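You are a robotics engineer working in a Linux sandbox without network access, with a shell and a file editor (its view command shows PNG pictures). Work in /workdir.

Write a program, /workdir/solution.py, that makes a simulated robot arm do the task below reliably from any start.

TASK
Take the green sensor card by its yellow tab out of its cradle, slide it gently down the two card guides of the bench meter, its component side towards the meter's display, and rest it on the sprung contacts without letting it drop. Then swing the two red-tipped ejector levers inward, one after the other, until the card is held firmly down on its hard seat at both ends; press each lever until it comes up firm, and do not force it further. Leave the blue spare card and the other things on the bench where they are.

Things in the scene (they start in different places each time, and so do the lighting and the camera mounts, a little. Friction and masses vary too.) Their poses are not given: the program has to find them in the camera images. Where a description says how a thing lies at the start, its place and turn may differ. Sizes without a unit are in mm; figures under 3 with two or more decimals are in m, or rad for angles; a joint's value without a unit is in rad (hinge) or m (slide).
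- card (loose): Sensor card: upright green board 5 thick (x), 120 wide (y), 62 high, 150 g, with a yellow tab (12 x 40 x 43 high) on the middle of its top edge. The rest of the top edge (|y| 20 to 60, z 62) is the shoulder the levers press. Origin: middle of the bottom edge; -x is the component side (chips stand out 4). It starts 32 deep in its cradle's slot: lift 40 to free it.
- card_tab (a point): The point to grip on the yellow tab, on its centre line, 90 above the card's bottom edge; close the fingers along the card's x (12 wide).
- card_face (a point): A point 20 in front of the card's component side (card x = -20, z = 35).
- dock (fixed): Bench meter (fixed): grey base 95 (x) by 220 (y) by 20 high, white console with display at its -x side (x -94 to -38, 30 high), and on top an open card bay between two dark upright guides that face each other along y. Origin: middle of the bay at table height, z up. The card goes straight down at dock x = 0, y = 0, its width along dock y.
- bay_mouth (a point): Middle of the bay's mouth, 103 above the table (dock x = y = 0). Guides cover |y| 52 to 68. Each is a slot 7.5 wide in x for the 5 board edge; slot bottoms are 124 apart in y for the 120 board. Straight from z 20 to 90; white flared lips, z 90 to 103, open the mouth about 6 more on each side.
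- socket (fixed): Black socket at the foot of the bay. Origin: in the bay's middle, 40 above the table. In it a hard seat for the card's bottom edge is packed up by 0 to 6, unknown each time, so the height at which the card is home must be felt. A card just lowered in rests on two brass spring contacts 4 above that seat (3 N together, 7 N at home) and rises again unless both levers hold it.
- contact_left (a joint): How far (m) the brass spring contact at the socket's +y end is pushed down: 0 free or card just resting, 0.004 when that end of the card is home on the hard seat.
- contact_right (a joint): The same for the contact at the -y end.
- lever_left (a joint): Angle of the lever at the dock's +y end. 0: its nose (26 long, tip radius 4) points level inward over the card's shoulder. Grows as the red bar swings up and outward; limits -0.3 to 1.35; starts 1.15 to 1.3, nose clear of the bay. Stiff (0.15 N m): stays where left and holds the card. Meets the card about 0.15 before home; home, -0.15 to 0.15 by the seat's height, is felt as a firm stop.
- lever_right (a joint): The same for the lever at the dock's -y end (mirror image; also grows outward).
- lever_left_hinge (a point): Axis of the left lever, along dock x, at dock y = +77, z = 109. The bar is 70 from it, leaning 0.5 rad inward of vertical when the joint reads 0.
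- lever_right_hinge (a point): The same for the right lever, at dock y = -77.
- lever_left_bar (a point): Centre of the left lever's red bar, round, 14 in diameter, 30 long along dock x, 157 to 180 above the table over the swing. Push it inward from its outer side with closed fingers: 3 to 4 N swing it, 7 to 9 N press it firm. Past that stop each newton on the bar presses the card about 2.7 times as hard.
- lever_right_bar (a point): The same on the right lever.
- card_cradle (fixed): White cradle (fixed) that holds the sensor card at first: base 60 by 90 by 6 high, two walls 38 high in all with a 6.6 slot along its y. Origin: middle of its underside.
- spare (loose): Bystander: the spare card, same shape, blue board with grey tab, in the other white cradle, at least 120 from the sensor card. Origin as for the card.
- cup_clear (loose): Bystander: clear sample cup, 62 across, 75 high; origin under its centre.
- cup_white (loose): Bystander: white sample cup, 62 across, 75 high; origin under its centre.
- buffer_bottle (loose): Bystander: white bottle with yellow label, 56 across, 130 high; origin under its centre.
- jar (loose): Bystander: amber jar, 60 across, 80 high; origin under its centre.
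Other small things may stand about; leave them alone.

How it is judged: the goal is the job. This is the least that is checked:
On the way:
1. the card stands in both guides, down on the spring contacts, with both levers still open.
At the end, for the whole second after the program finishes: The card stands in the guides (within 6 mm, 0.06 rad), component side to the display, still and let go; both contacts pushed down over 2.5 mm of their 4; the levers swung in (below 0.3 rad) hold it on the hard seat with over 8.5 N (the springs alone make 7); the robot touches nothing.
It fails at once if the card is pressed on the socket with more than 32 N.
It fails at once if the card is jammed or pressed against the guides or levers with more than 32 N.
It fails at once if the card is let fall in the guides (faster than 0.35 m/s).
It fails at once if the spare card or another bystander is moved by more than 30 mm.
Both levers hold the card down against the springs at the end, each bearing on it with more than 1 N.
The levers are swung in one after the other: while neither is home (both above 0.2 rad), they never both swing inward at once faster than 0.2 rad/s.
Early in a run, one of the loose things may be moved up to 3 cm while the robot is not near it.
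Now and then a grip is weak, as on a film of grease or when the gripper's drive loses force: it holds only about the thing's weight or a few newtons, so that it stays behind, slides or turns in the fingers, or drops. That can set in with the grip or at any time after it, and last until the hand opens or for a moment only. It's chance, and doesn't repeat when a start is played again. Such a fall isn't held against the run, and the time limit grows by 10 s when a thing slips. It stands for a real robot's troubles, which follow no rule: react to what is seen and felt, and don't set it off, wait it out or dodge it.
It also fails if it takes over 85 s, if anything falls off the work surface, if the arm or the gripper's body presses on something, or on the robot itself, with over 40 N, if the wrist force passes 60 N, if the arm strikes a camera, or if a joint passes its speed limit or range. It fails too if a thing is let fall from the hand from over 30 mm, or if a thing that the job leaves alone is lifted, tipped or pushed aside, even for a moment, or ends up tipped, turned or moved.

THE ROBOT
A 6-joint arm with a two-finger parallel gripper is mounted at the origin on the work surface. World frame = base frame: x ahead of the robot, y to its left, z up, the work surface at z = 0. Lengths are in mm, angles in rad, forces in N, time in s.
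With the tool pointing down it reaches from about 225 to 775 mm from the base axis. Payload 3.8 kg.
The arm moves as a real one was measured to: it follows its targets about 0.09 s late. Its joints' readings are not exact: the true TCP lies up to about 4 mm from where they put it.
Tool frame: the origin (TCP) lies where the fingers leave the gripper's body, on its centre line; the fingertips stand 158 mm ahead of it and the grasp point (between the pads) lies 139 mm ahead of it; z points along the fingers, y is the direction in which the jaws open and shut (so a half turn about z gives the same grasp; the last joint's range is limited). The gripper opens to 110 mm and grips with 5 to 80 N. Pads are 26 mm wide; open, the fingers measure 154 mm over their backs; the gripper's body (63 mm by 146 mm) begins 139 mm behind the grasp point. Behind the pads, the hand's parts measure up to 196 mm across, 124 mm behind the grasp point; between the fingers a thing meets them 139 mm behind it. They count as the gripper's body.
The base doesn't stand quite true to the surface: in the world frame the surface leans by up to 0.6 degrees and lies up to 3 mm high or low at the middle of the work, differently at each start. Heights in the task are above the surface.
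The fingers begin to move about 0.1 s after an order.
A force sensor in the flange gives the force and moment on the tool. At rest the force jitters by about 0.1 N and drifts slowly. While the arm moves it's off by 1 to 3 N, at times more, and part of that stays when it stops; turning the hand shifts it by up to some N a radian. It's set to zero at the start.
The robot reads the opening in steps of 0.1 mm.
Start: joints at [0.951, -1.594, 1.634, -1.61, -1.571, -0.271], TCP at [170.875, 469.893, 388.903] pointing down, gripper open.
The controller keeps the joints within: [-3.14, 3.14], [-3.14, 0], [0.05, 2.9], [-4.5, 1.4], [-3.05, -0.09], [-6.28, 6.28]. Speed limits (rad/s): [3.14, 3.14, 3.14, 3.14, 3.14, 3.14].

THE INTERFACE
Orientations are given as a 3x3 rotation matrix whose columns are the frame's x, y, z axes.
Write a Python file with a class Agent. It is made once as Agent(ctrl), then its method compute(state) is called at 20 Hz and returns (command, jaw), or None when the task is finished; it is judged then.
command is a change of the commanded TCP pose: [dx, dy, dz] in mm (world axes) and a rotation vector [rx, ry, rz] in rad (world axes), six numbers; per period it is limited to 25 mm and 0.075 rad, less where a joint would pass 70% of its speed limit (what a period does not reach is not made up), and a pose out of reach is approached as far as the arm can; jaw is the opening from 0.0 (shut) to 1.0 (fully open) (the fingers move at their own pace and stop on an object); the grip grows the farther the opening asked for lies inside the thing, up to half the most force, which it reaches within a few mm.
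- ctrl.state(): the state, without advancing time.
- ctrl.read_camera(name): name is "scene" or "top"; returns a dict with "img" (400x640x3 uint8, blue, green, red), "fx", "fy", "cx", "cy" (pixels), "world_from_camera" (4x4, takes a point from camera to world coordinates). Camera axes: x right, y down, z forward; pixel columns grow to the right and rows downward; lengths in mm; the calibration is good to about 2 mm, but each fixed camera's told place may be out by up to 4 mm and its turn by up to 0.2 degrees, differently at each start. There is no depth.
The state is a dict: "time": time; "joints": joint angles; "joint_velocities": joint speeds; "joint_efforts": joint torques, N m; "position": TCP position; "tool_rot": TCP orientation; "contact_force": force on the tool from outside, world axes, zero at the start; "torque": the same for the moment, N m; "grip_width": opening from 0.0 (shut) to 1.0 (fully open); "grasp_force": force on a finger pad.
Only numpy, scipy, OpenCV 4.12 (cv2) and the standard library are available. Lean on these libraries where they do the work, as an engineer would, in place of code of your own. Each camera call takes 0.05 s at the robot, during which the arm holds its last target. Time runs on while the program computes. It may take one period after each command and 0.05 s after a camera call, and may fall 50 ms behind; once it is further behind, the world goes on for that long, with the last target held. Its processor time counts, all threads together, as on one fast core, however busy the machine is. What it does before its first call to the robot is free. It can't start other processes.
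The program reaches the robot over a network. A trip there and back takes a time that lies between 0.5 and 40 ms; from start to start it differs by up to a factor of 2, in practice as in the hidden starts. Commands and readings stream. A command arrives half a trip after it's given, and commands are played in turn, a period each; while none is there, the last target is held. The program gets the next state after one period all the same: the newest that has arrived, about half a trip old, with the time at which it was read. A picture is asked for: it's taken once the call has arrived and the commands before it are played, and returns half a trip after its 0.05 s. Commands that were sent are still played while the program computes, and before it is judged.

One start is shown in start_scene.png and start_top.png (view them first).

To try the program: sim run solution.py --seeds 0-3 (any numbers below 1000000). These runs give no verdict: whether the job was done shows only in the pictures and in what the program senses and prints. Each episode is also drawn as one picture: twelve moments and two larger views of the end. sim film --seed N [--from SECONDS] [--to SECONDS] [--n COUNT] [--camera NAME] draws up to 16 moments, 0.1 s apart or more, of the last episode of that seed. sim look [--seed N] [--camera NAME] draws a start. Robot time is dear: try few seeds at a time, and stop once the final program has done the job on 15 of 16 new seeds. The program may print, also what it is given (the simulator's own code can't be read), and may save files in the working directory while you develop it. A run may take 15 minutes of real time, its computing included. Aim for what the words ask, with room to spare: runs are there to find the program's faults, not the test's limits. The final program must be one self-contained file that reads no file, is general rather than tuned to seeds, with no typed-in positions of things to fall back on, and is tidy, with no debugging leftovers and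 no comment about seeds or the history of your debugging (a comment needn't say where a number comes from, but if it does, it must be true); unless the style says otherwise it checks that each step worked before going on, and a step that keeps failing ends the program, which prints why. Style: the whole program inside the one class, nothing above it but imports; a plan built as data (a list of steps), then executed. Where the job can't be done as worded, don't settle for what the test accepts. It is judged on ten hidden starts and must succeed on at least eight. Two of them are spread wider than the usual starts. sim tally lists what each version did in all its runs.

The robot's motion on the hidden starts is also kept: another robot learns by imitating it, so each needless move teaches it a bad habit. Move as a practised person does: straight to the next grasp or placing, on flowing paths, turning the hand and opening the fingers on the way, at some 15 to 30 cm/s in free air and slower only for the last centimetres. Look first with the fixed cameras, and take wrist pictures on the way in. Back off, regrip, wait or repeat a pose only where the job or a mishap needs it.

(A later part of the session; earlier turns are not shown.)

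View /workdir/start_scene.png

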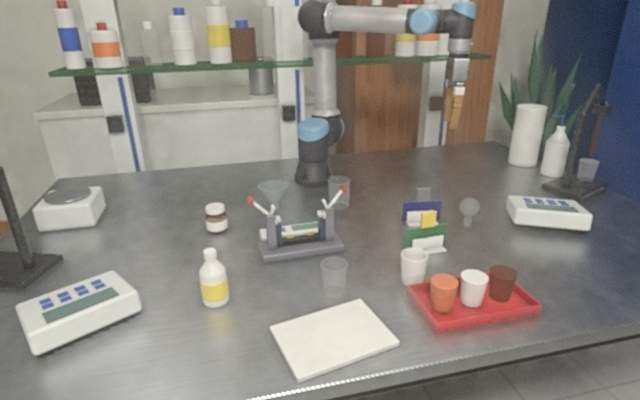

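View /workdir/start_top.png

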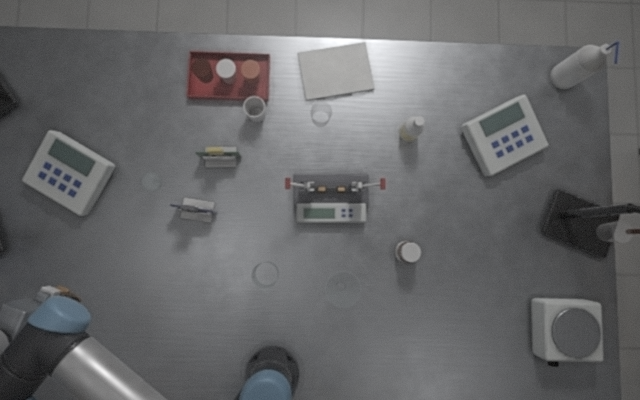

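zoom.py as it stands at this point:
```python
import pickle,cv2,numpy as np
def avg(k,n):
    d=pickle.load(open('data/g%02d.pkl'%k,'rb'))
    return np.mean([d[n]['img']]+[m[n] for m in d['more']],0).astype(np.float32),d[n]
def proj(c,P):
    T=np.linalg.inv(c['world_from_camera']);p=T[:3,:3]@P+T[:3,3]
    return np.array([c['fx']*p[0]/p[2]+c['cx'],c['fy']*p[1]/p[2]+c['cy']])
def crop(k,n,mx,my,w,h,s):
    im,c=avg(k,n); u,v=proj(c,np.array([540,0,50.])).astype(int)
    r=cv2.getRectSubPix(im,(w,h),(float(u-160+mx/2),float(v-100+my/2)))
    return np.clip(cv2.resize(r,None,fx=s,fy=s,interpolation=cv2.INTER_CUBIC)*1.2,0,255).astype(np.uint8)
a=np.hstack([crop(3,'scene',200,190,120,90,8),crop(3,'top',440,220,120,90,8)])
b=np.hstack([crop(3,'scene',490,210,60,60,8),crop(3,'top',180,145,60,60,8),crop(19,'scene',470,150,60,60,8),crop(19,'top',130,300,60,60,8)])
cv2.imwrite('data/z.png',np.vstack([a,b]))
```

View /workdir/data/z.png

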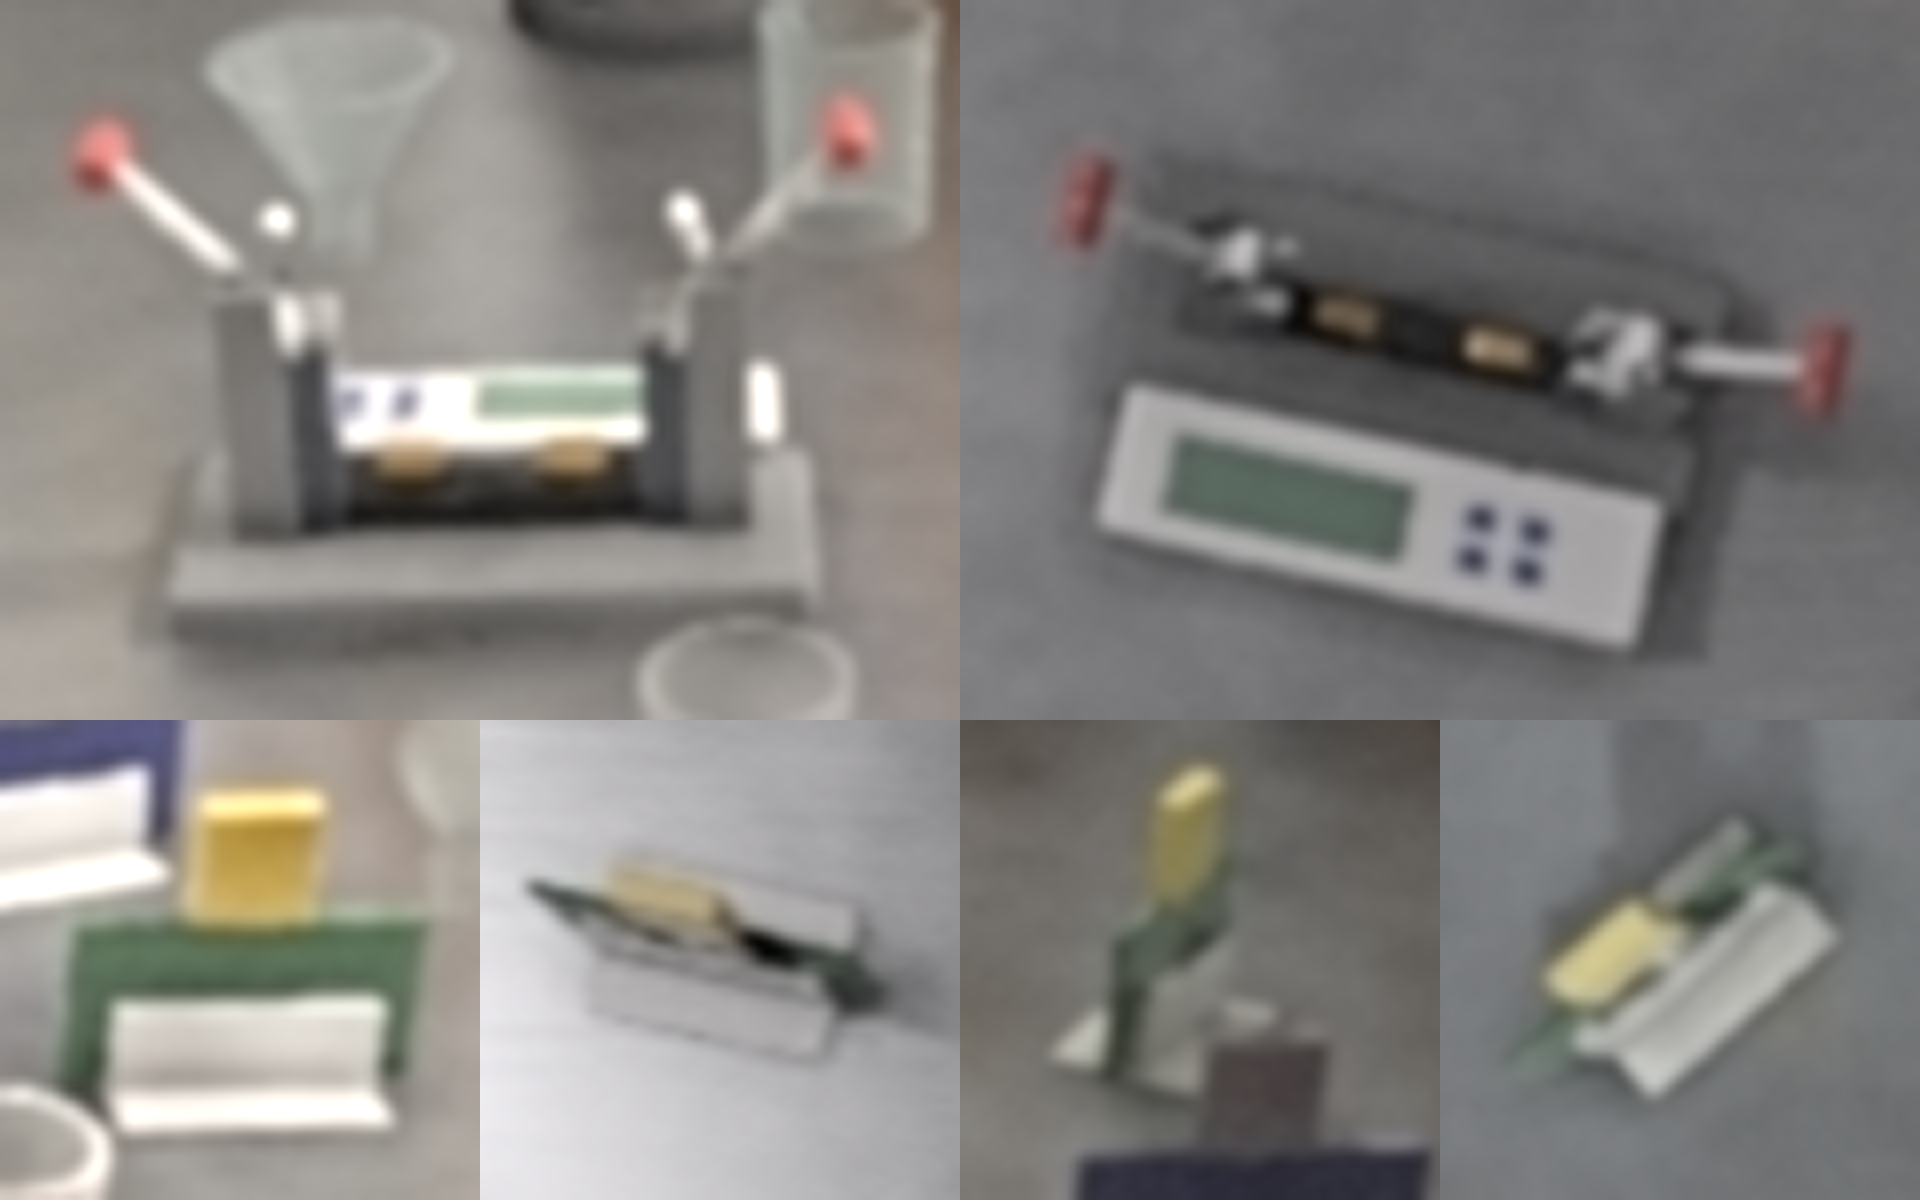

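```bash
cd /workdir; cat > chroma.py <<'E'
from zoom import *
rows=[]
for k in (3,5,10,17,20,19):
    r=[]
    for n in ('scene','top'):
        d=pickle.load(open('data/g%02d.pkl'%k,'rb'))[n]
        im=cv2.GaussianBlur(d['img'].astype(np.float32),(0,0),.6)
        u,v=proj(d,np.array([540,0,50.])).astype(int)
        im=cv2.getRectSubPix(im,(340,160),(float(u),float(v)))
        L=np.log(im+12); L-=np.median(L.reshape(-1,3)-L.reshape(-1,3).mean(1,keepdims=True),0)
        b,g,rr=L[...,0],L[...,1],L[...,2]
        red=rr-np.maximum(g,b)-np.abs(g-b); yel=np.minimum(rr,g)-b-np.abs(rr-g)*.5; grn=g-np.maximum(rr,b)*.5-rr*.5
        o=np.dstack([np.clip(yel/.5,0,1),np.clip(grn/.3,0,1),np.clip(red/.6,0,1)])*255
        r.append(cv2.resize(o.astype(np.uint8),None,fx=2.5,fy=2,interpolation=cv2.INTER_NEAREST))
    rows.append(np.hstack(r))
cv2.imwrite('data/z.png',np.vstack(rows))
E
python3 chroma.py
```

View /workdir/data/z.png

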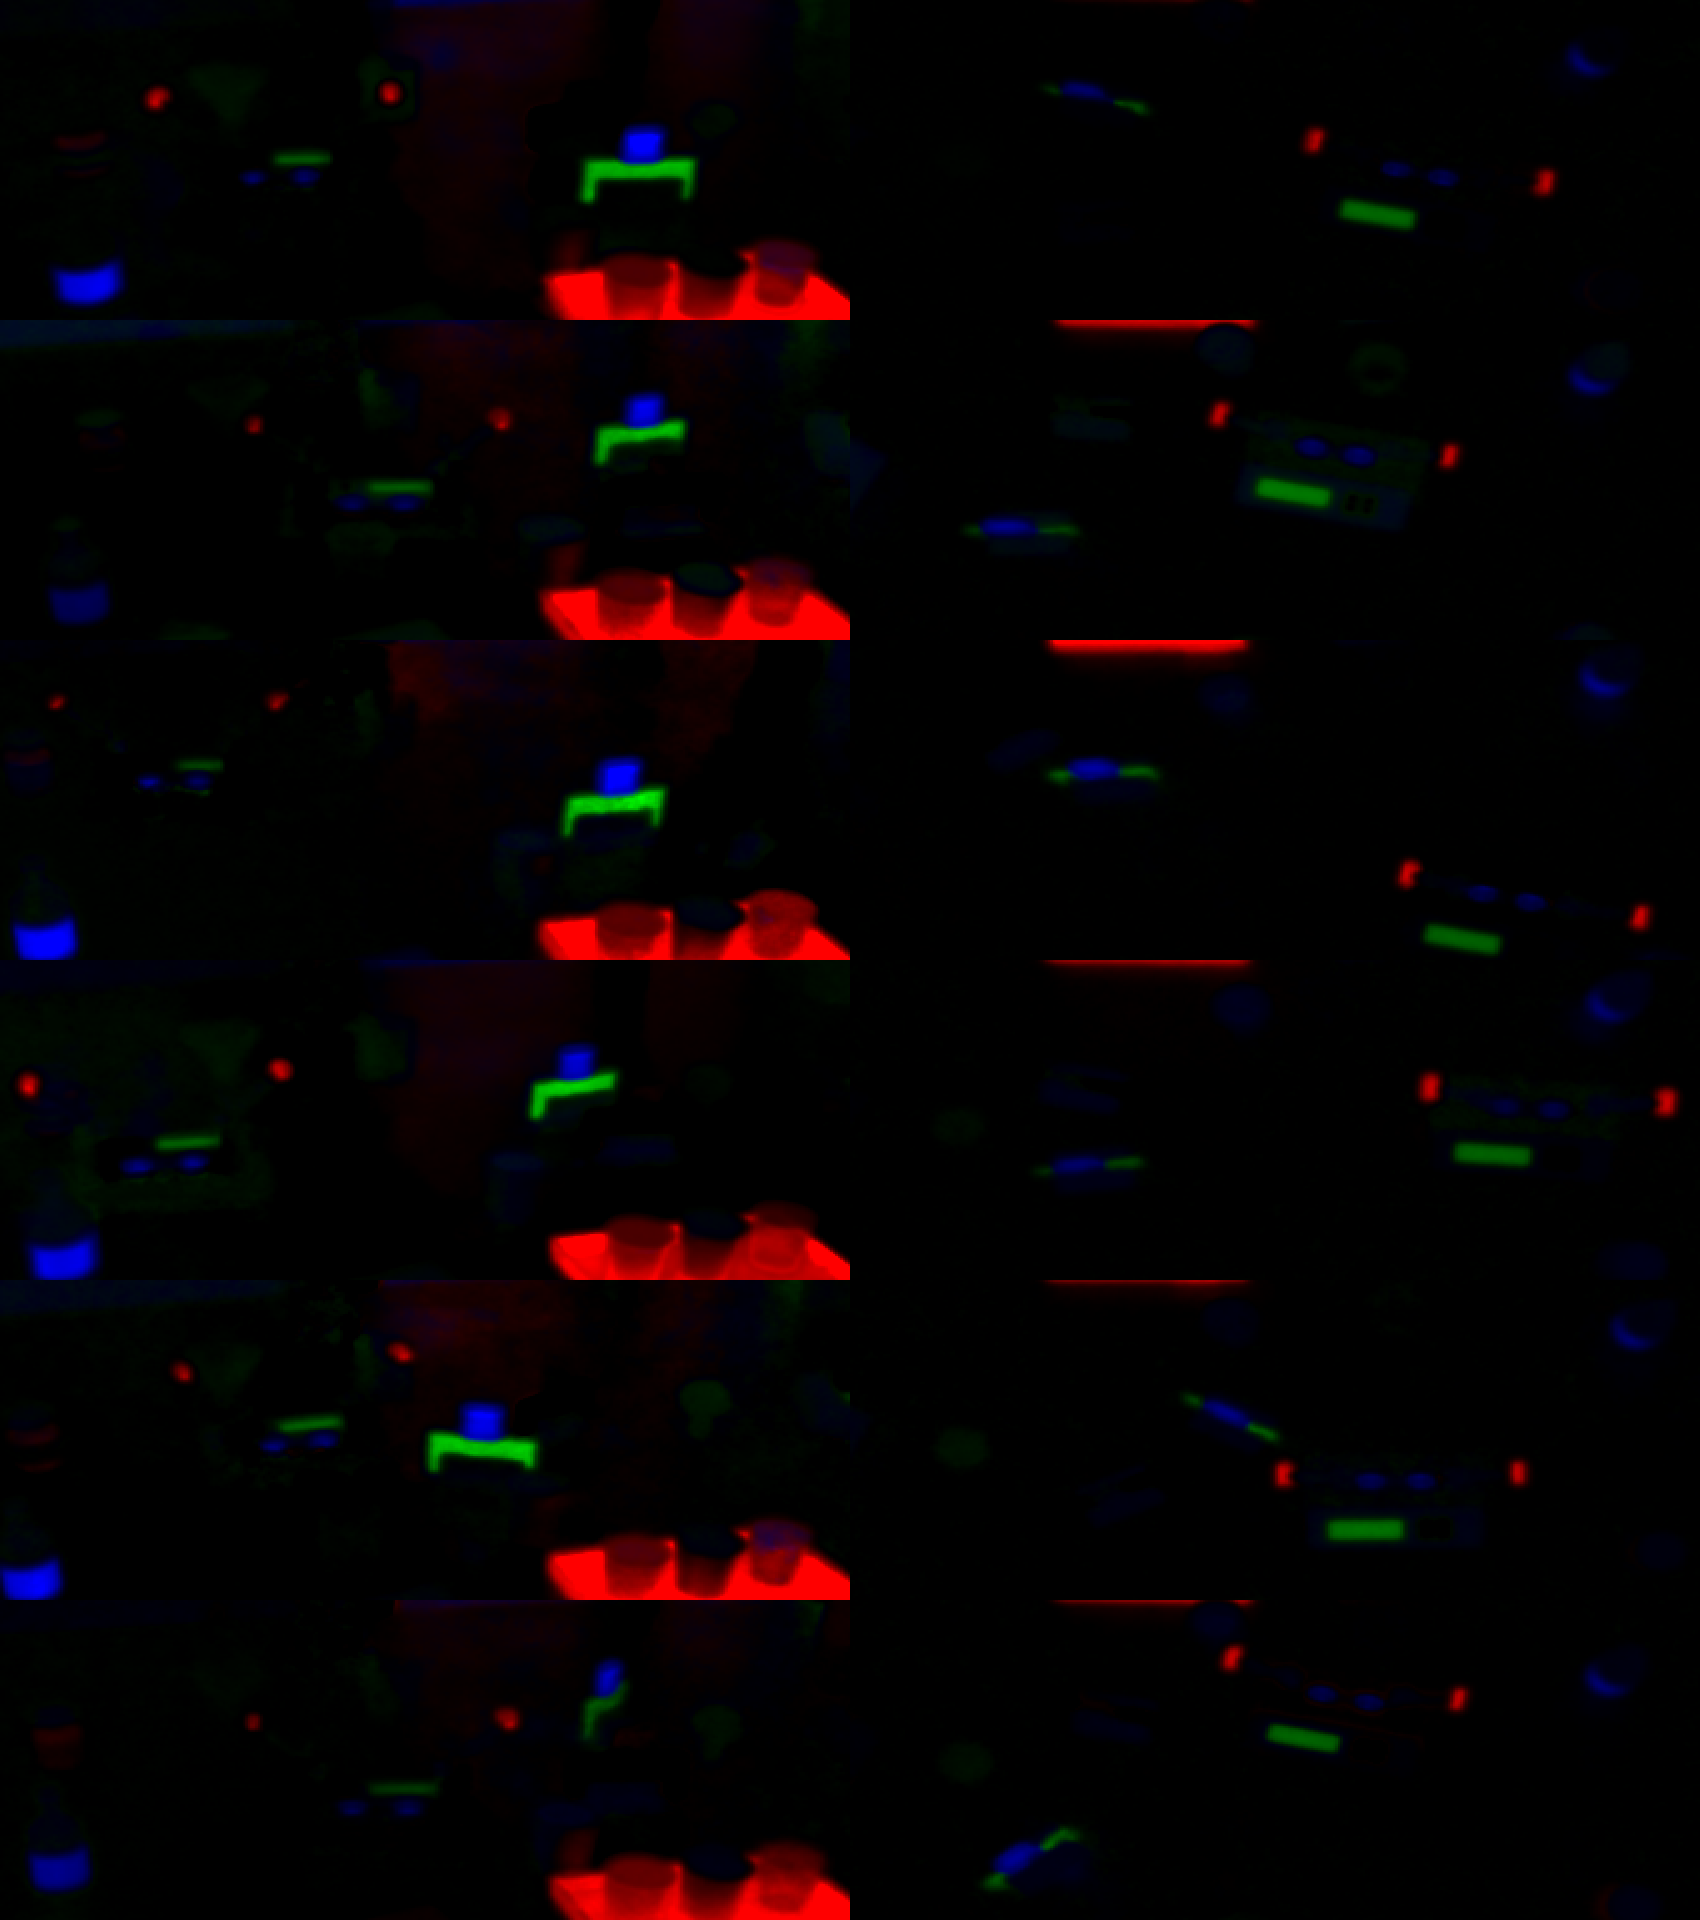

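```bash
cd /workdir; cat > vis.py <<'E'
import numpy as np, cv2, pickle, itertools, time
from scipy.optimize import least_squares
from scipy.spatial.transform import Rotation as Rot
def box(x,y,z): return np.array(list(itertools.product(x,y,z)),float)
def prep(c):
    im=c['img'].astype(np.float32)
    m=np.median(im[100:330:4,120:520:4].reshape(-1,3)/ (im[100:330:4,120:520:4].reshape(-1,3).mean(1,keepdims=True)+1e-3),0)
    im=im/m
    b,g,r=cv2.split(im)
    v=dict(c); v['im']=im; v['chroma']=np.dstack([r-g,(r+g)/2-b])
    b,g,r=cv2.split(np.log(cv2.GaussianBlur(im,(0,0),.7)+12))
    v['red']=r-np.maximum(g,b)-np.abs(g-b); v['yellow']=np.minimum(r,g)-b-np.abs(r-g)*.5; v['green']=g-np.maximum(r,b)*.5-r*.5
    T=np.linalg.inv(c['world_from_camera'])
    v['P']=np.array([[c['fx'],0,c['cx']],[0,c['fy'],c['cy']],[0,0,1]])@T[:3]
    v['eye']=c['world_from_camera'][:3,3]
    return v
def proj(v,X):
    h=np.asarray(X)@v['P'][:,:3].T+v['P'][:,3]; return h[...,:2]/h[...,2:]
def back(v,uv,z):
    d=np.linalg.solve(v['P'][:,:3],[*uv,1]); return v['eye']+d*(z-v['eye'][2])/d[2]
def blobs(v,col,th,lo,hi):
    n,l,s,c=cv2.connectedComponentsWithStats((v[col]>th).astype(np.uint8))
    return [c[i] for i in range(1,n) if lo<=s[i,4]<=hi]
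def cen(v,uv,w,r):
    u,vv=np.round(uv).astype(int); p=v['chroma'][vv-r:vv+r+1,u-r:u+r+1]@w
    p=p-np.median(p); p=np.clip(p-.25*p.max(),0,None)
    y,x=np.mgrid[-r:r+1,-r:r+1]; return np.array([u+(p*x).sum()/p.sum(),vv+(p*y).sum()/p.sum()])
if __name__=='__main__':
  np.set_printoptions(precision=1,suppress=True,linewidth=200)
  acc=[]
  for k in range(24):
    d=pickle.load(open('data/g%02d.pkl'%k,'rb')); t=prep(d['top']); s=prep(d['scene'])
    R=[cen(t,c,np.array([1,0]),8) for c in blobs(t,'red',.2,12,110)]
    pr=[(a,b) for a in R for b in R if a[0]<b[0] and 228<np.linalg.norm(back(t,a,161)-back(t,b,161))<265]
    a,b=pr[0]; A,B=back(t,a,161),back(t,b,161); o=(A+B)/2; o[2]=0; ey=(A-B)/np.linalg.norm(A-B); ex=np.array([ey[1],-ey[0],0]); M=np.c_[ex,ey,[0,0,1]]
    cs=[(back(t,cen(t,proj(t,o+M@[0,y,47]),np.array([.5,1]),8),47)-o)@M for y in (27,-27)]
    o2=o+ey*(cs[0][1]+cs[1][1])/2
    print(k,len(pr),o,'%.2f'%np.arctan2(ex[1],ex[0]),'%.1f'%np.linalg.norm(A-B),*cs,proj(s,A)-cen(s,proj(s,A),np.array([1,0]),8),proj(s,B)-cen(s,proj(s,B),np.array([1,0]),8))
    gx,gy=np.mgrid[60:-120:-.25,150:-150:-.25]
    uv=proj(t,o2+np.dstack([gx,gy,gx*0+30])@M.T).astype(np.float32)
    acc.append(cv2.remap(t['im'],uv[...,0],uv[...,1],cv2.INTER_CUBIC))
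  m=np.mean(acc,0); cv2.imwrite('data/z.png',np.clip(m*1.4,0,255))
  g=m[...,1]-m[...,2]; w=np.argwhere((g>g.max()/2)); print('display x',60-w[:,0].max()/4,60-w[:,0].min()/4,'y',150-w[:,1].max()/4,150-w[:,1].min()/4)
E
python3 vis.py
```

View /workdir/data/z.png

```text
0 1 [ 603.9 -174.8    0. ] 0.23 244.9 [-1.6 27.4 47. ] [ -1.7 -28.2  47. ] [ 2.4 -1.4] [ 3.3 -1. ]
1 1 [ 555.5 -167.5    0. ] -0.24 254.3 [-0.7 27.4 47. ] [ -0.8 -27.8  47. ] [1.1 3.8] [0.7 3.1]
2 1 [456.6 -85.    0. ] 0.04 248.7 [ 0.4 29.1 47. ] [  0.2 -26.9  47. ] [-0.8 -0.9] [-0.7 -1.8]
3 1 [ 526.2 -166.9    0. ] -0.21 248.2 [-0.5 29.5 47. ] [ -0.2 -25.7  47. ] [0.2 1.1] [-0.7 -0.2]
4 1 [ 450.  -210.1    0. ] -0.11 246.6 [-0.9 30.6 47. ] [ -0.9 -24.9  47. ] [0.9 1.6] [ 1.3 -0.7]
5 1 [585.6 -68.1   0. ] -0.22 250.6 [-1.4 28.8 47. ] [ -1.2 -26.6  47. ] [-0.3  3.2] [-0.4  1.4]
6 1 [483.3 -84.9   0. ] -0.06 247.3 [-1.7 30.7 47. ] [ -2.  -26.4  47. ] [-0.1  2. ] [-0.3  0.3]
7 1 [ 552.2 -220.2    0. ] -0.14 249.2 [-0.4 30.5 47. ] [ -0.4 -25.4  47. ] [-1.1  1.9] [-1.  0.]
8 1 [ 576.7 -175.7    0. ] 0.14 245.3 [-1.5 29.3 47. ] [ -1.5 -26.7  47. ] [-1.1 -0.6] [-1.4 -0.3]
9 1 [ 639.8 -122.4    0. ] 0.14 248.5 [-1.4 26.3 47. ] [ -1.2 -28.9  47. ] [1.2 1.1] [0.8 1.7]
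10 1 [ 397.7 -264.5    0. ] -0.24 246.0 [ 0.3 30.3 47. ] [  0.5 -25.6  47. ] [0.3 0.4] [ 0.7 -1. ]
11 1 [ 649.  -186.5    0. ] -0.18 246.0 [-2.5 29.  47. ] [ -2.4 -26.3  47. ] [-1.5  1.8] [-1.9  0.4]
12 1 [452.9  -6.    0. ] -0.16 250.4 [ 0.8 28.6 47. ] [  0.7 -27.3  47. ] [ 0.2 -1.7] [ 0.  -1.5]
13 1 [ 517.1 -115.2    0. ] -0.12 244.6 [-0.6 30.  47. ] [ -0.7 -25.4  47. ] [0.8 2.3] [0.3 0.4]
14 1 [ 455.8 -226.     0. ] 0.18 246.7 [ 0.3 30.9 47. ] [  0.3 -24.6  47. ] [0.4 1. ] [ 0.6 -0.5]
15 1 [ 639.5 -145.4    0. ] -0.23 245.7 [-1.  29.1 47. ] [ -0.8 -26.1  47. ] [ 0.8 -0.3] [ 1.  -1.9]
16 1 [ 617.3 -118.1    0. ] -0.07 248.8 [-0.9 26.1 47. ] [ -1.1 -29.7  47. ] [-2.9 -0.1] [-3.1  1.1]
17 1 [ 564.8 -287.2    0. ] -0.06 244.1 [-0.5 27.2 47. ] [ -0.6 -27.4  47. ] [ 1.9 -0.1] [ 2.5 -1.3]
18 1 [ 536.9 -194.6    0. ] -0.22 248.4 [ 0.1 30.  47. ] [ -0.  -25.3  47. ] [1.4 2.5] [1.2 0.5]
19 1 [635.5 -79.2   0. ] -0.21 246.8 [-1.2 28.4 47. ] [ -1.1 -27.2  47. ] [-0.4  1.5] [-1.   0.4]
20 1 [ 480.5 -137.4    0. ] 0.01 246.2 [-0.  27.2 47. ] [ -0.1 -28.9  47. ] [-0.6  0.5] [-0.9  1.7]
21 1 [ 471.  -174.6    0. ] -0.21 251.0 [-1.1 27.4 47. ] [ -1.2 -28.9  47. ] [2.1 1.7] [1.5 2.5]
22 1 [ 633.2 -176.3    0. ] 0.08 249.7 [-1.3 27.2 47. ] [ -1.5 -28.6  47. ] [-2.2 -1. ] [-2.1  0.4]
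23 1 [569.6 -25.6   0. ] -0.19 247.6 [-0.3 24.8 47. ] [ -0.2 -30.8  47. ] [-1.9  1.1] [-2.1  2.5]
display x -81.75 -54.75 y -8.0 78.0
[ WARN:0@3.239] global loadsave.cpp:1063 imwrite_ Unsupported depth image for selected encoder is fallbacked to CV_8U.
```

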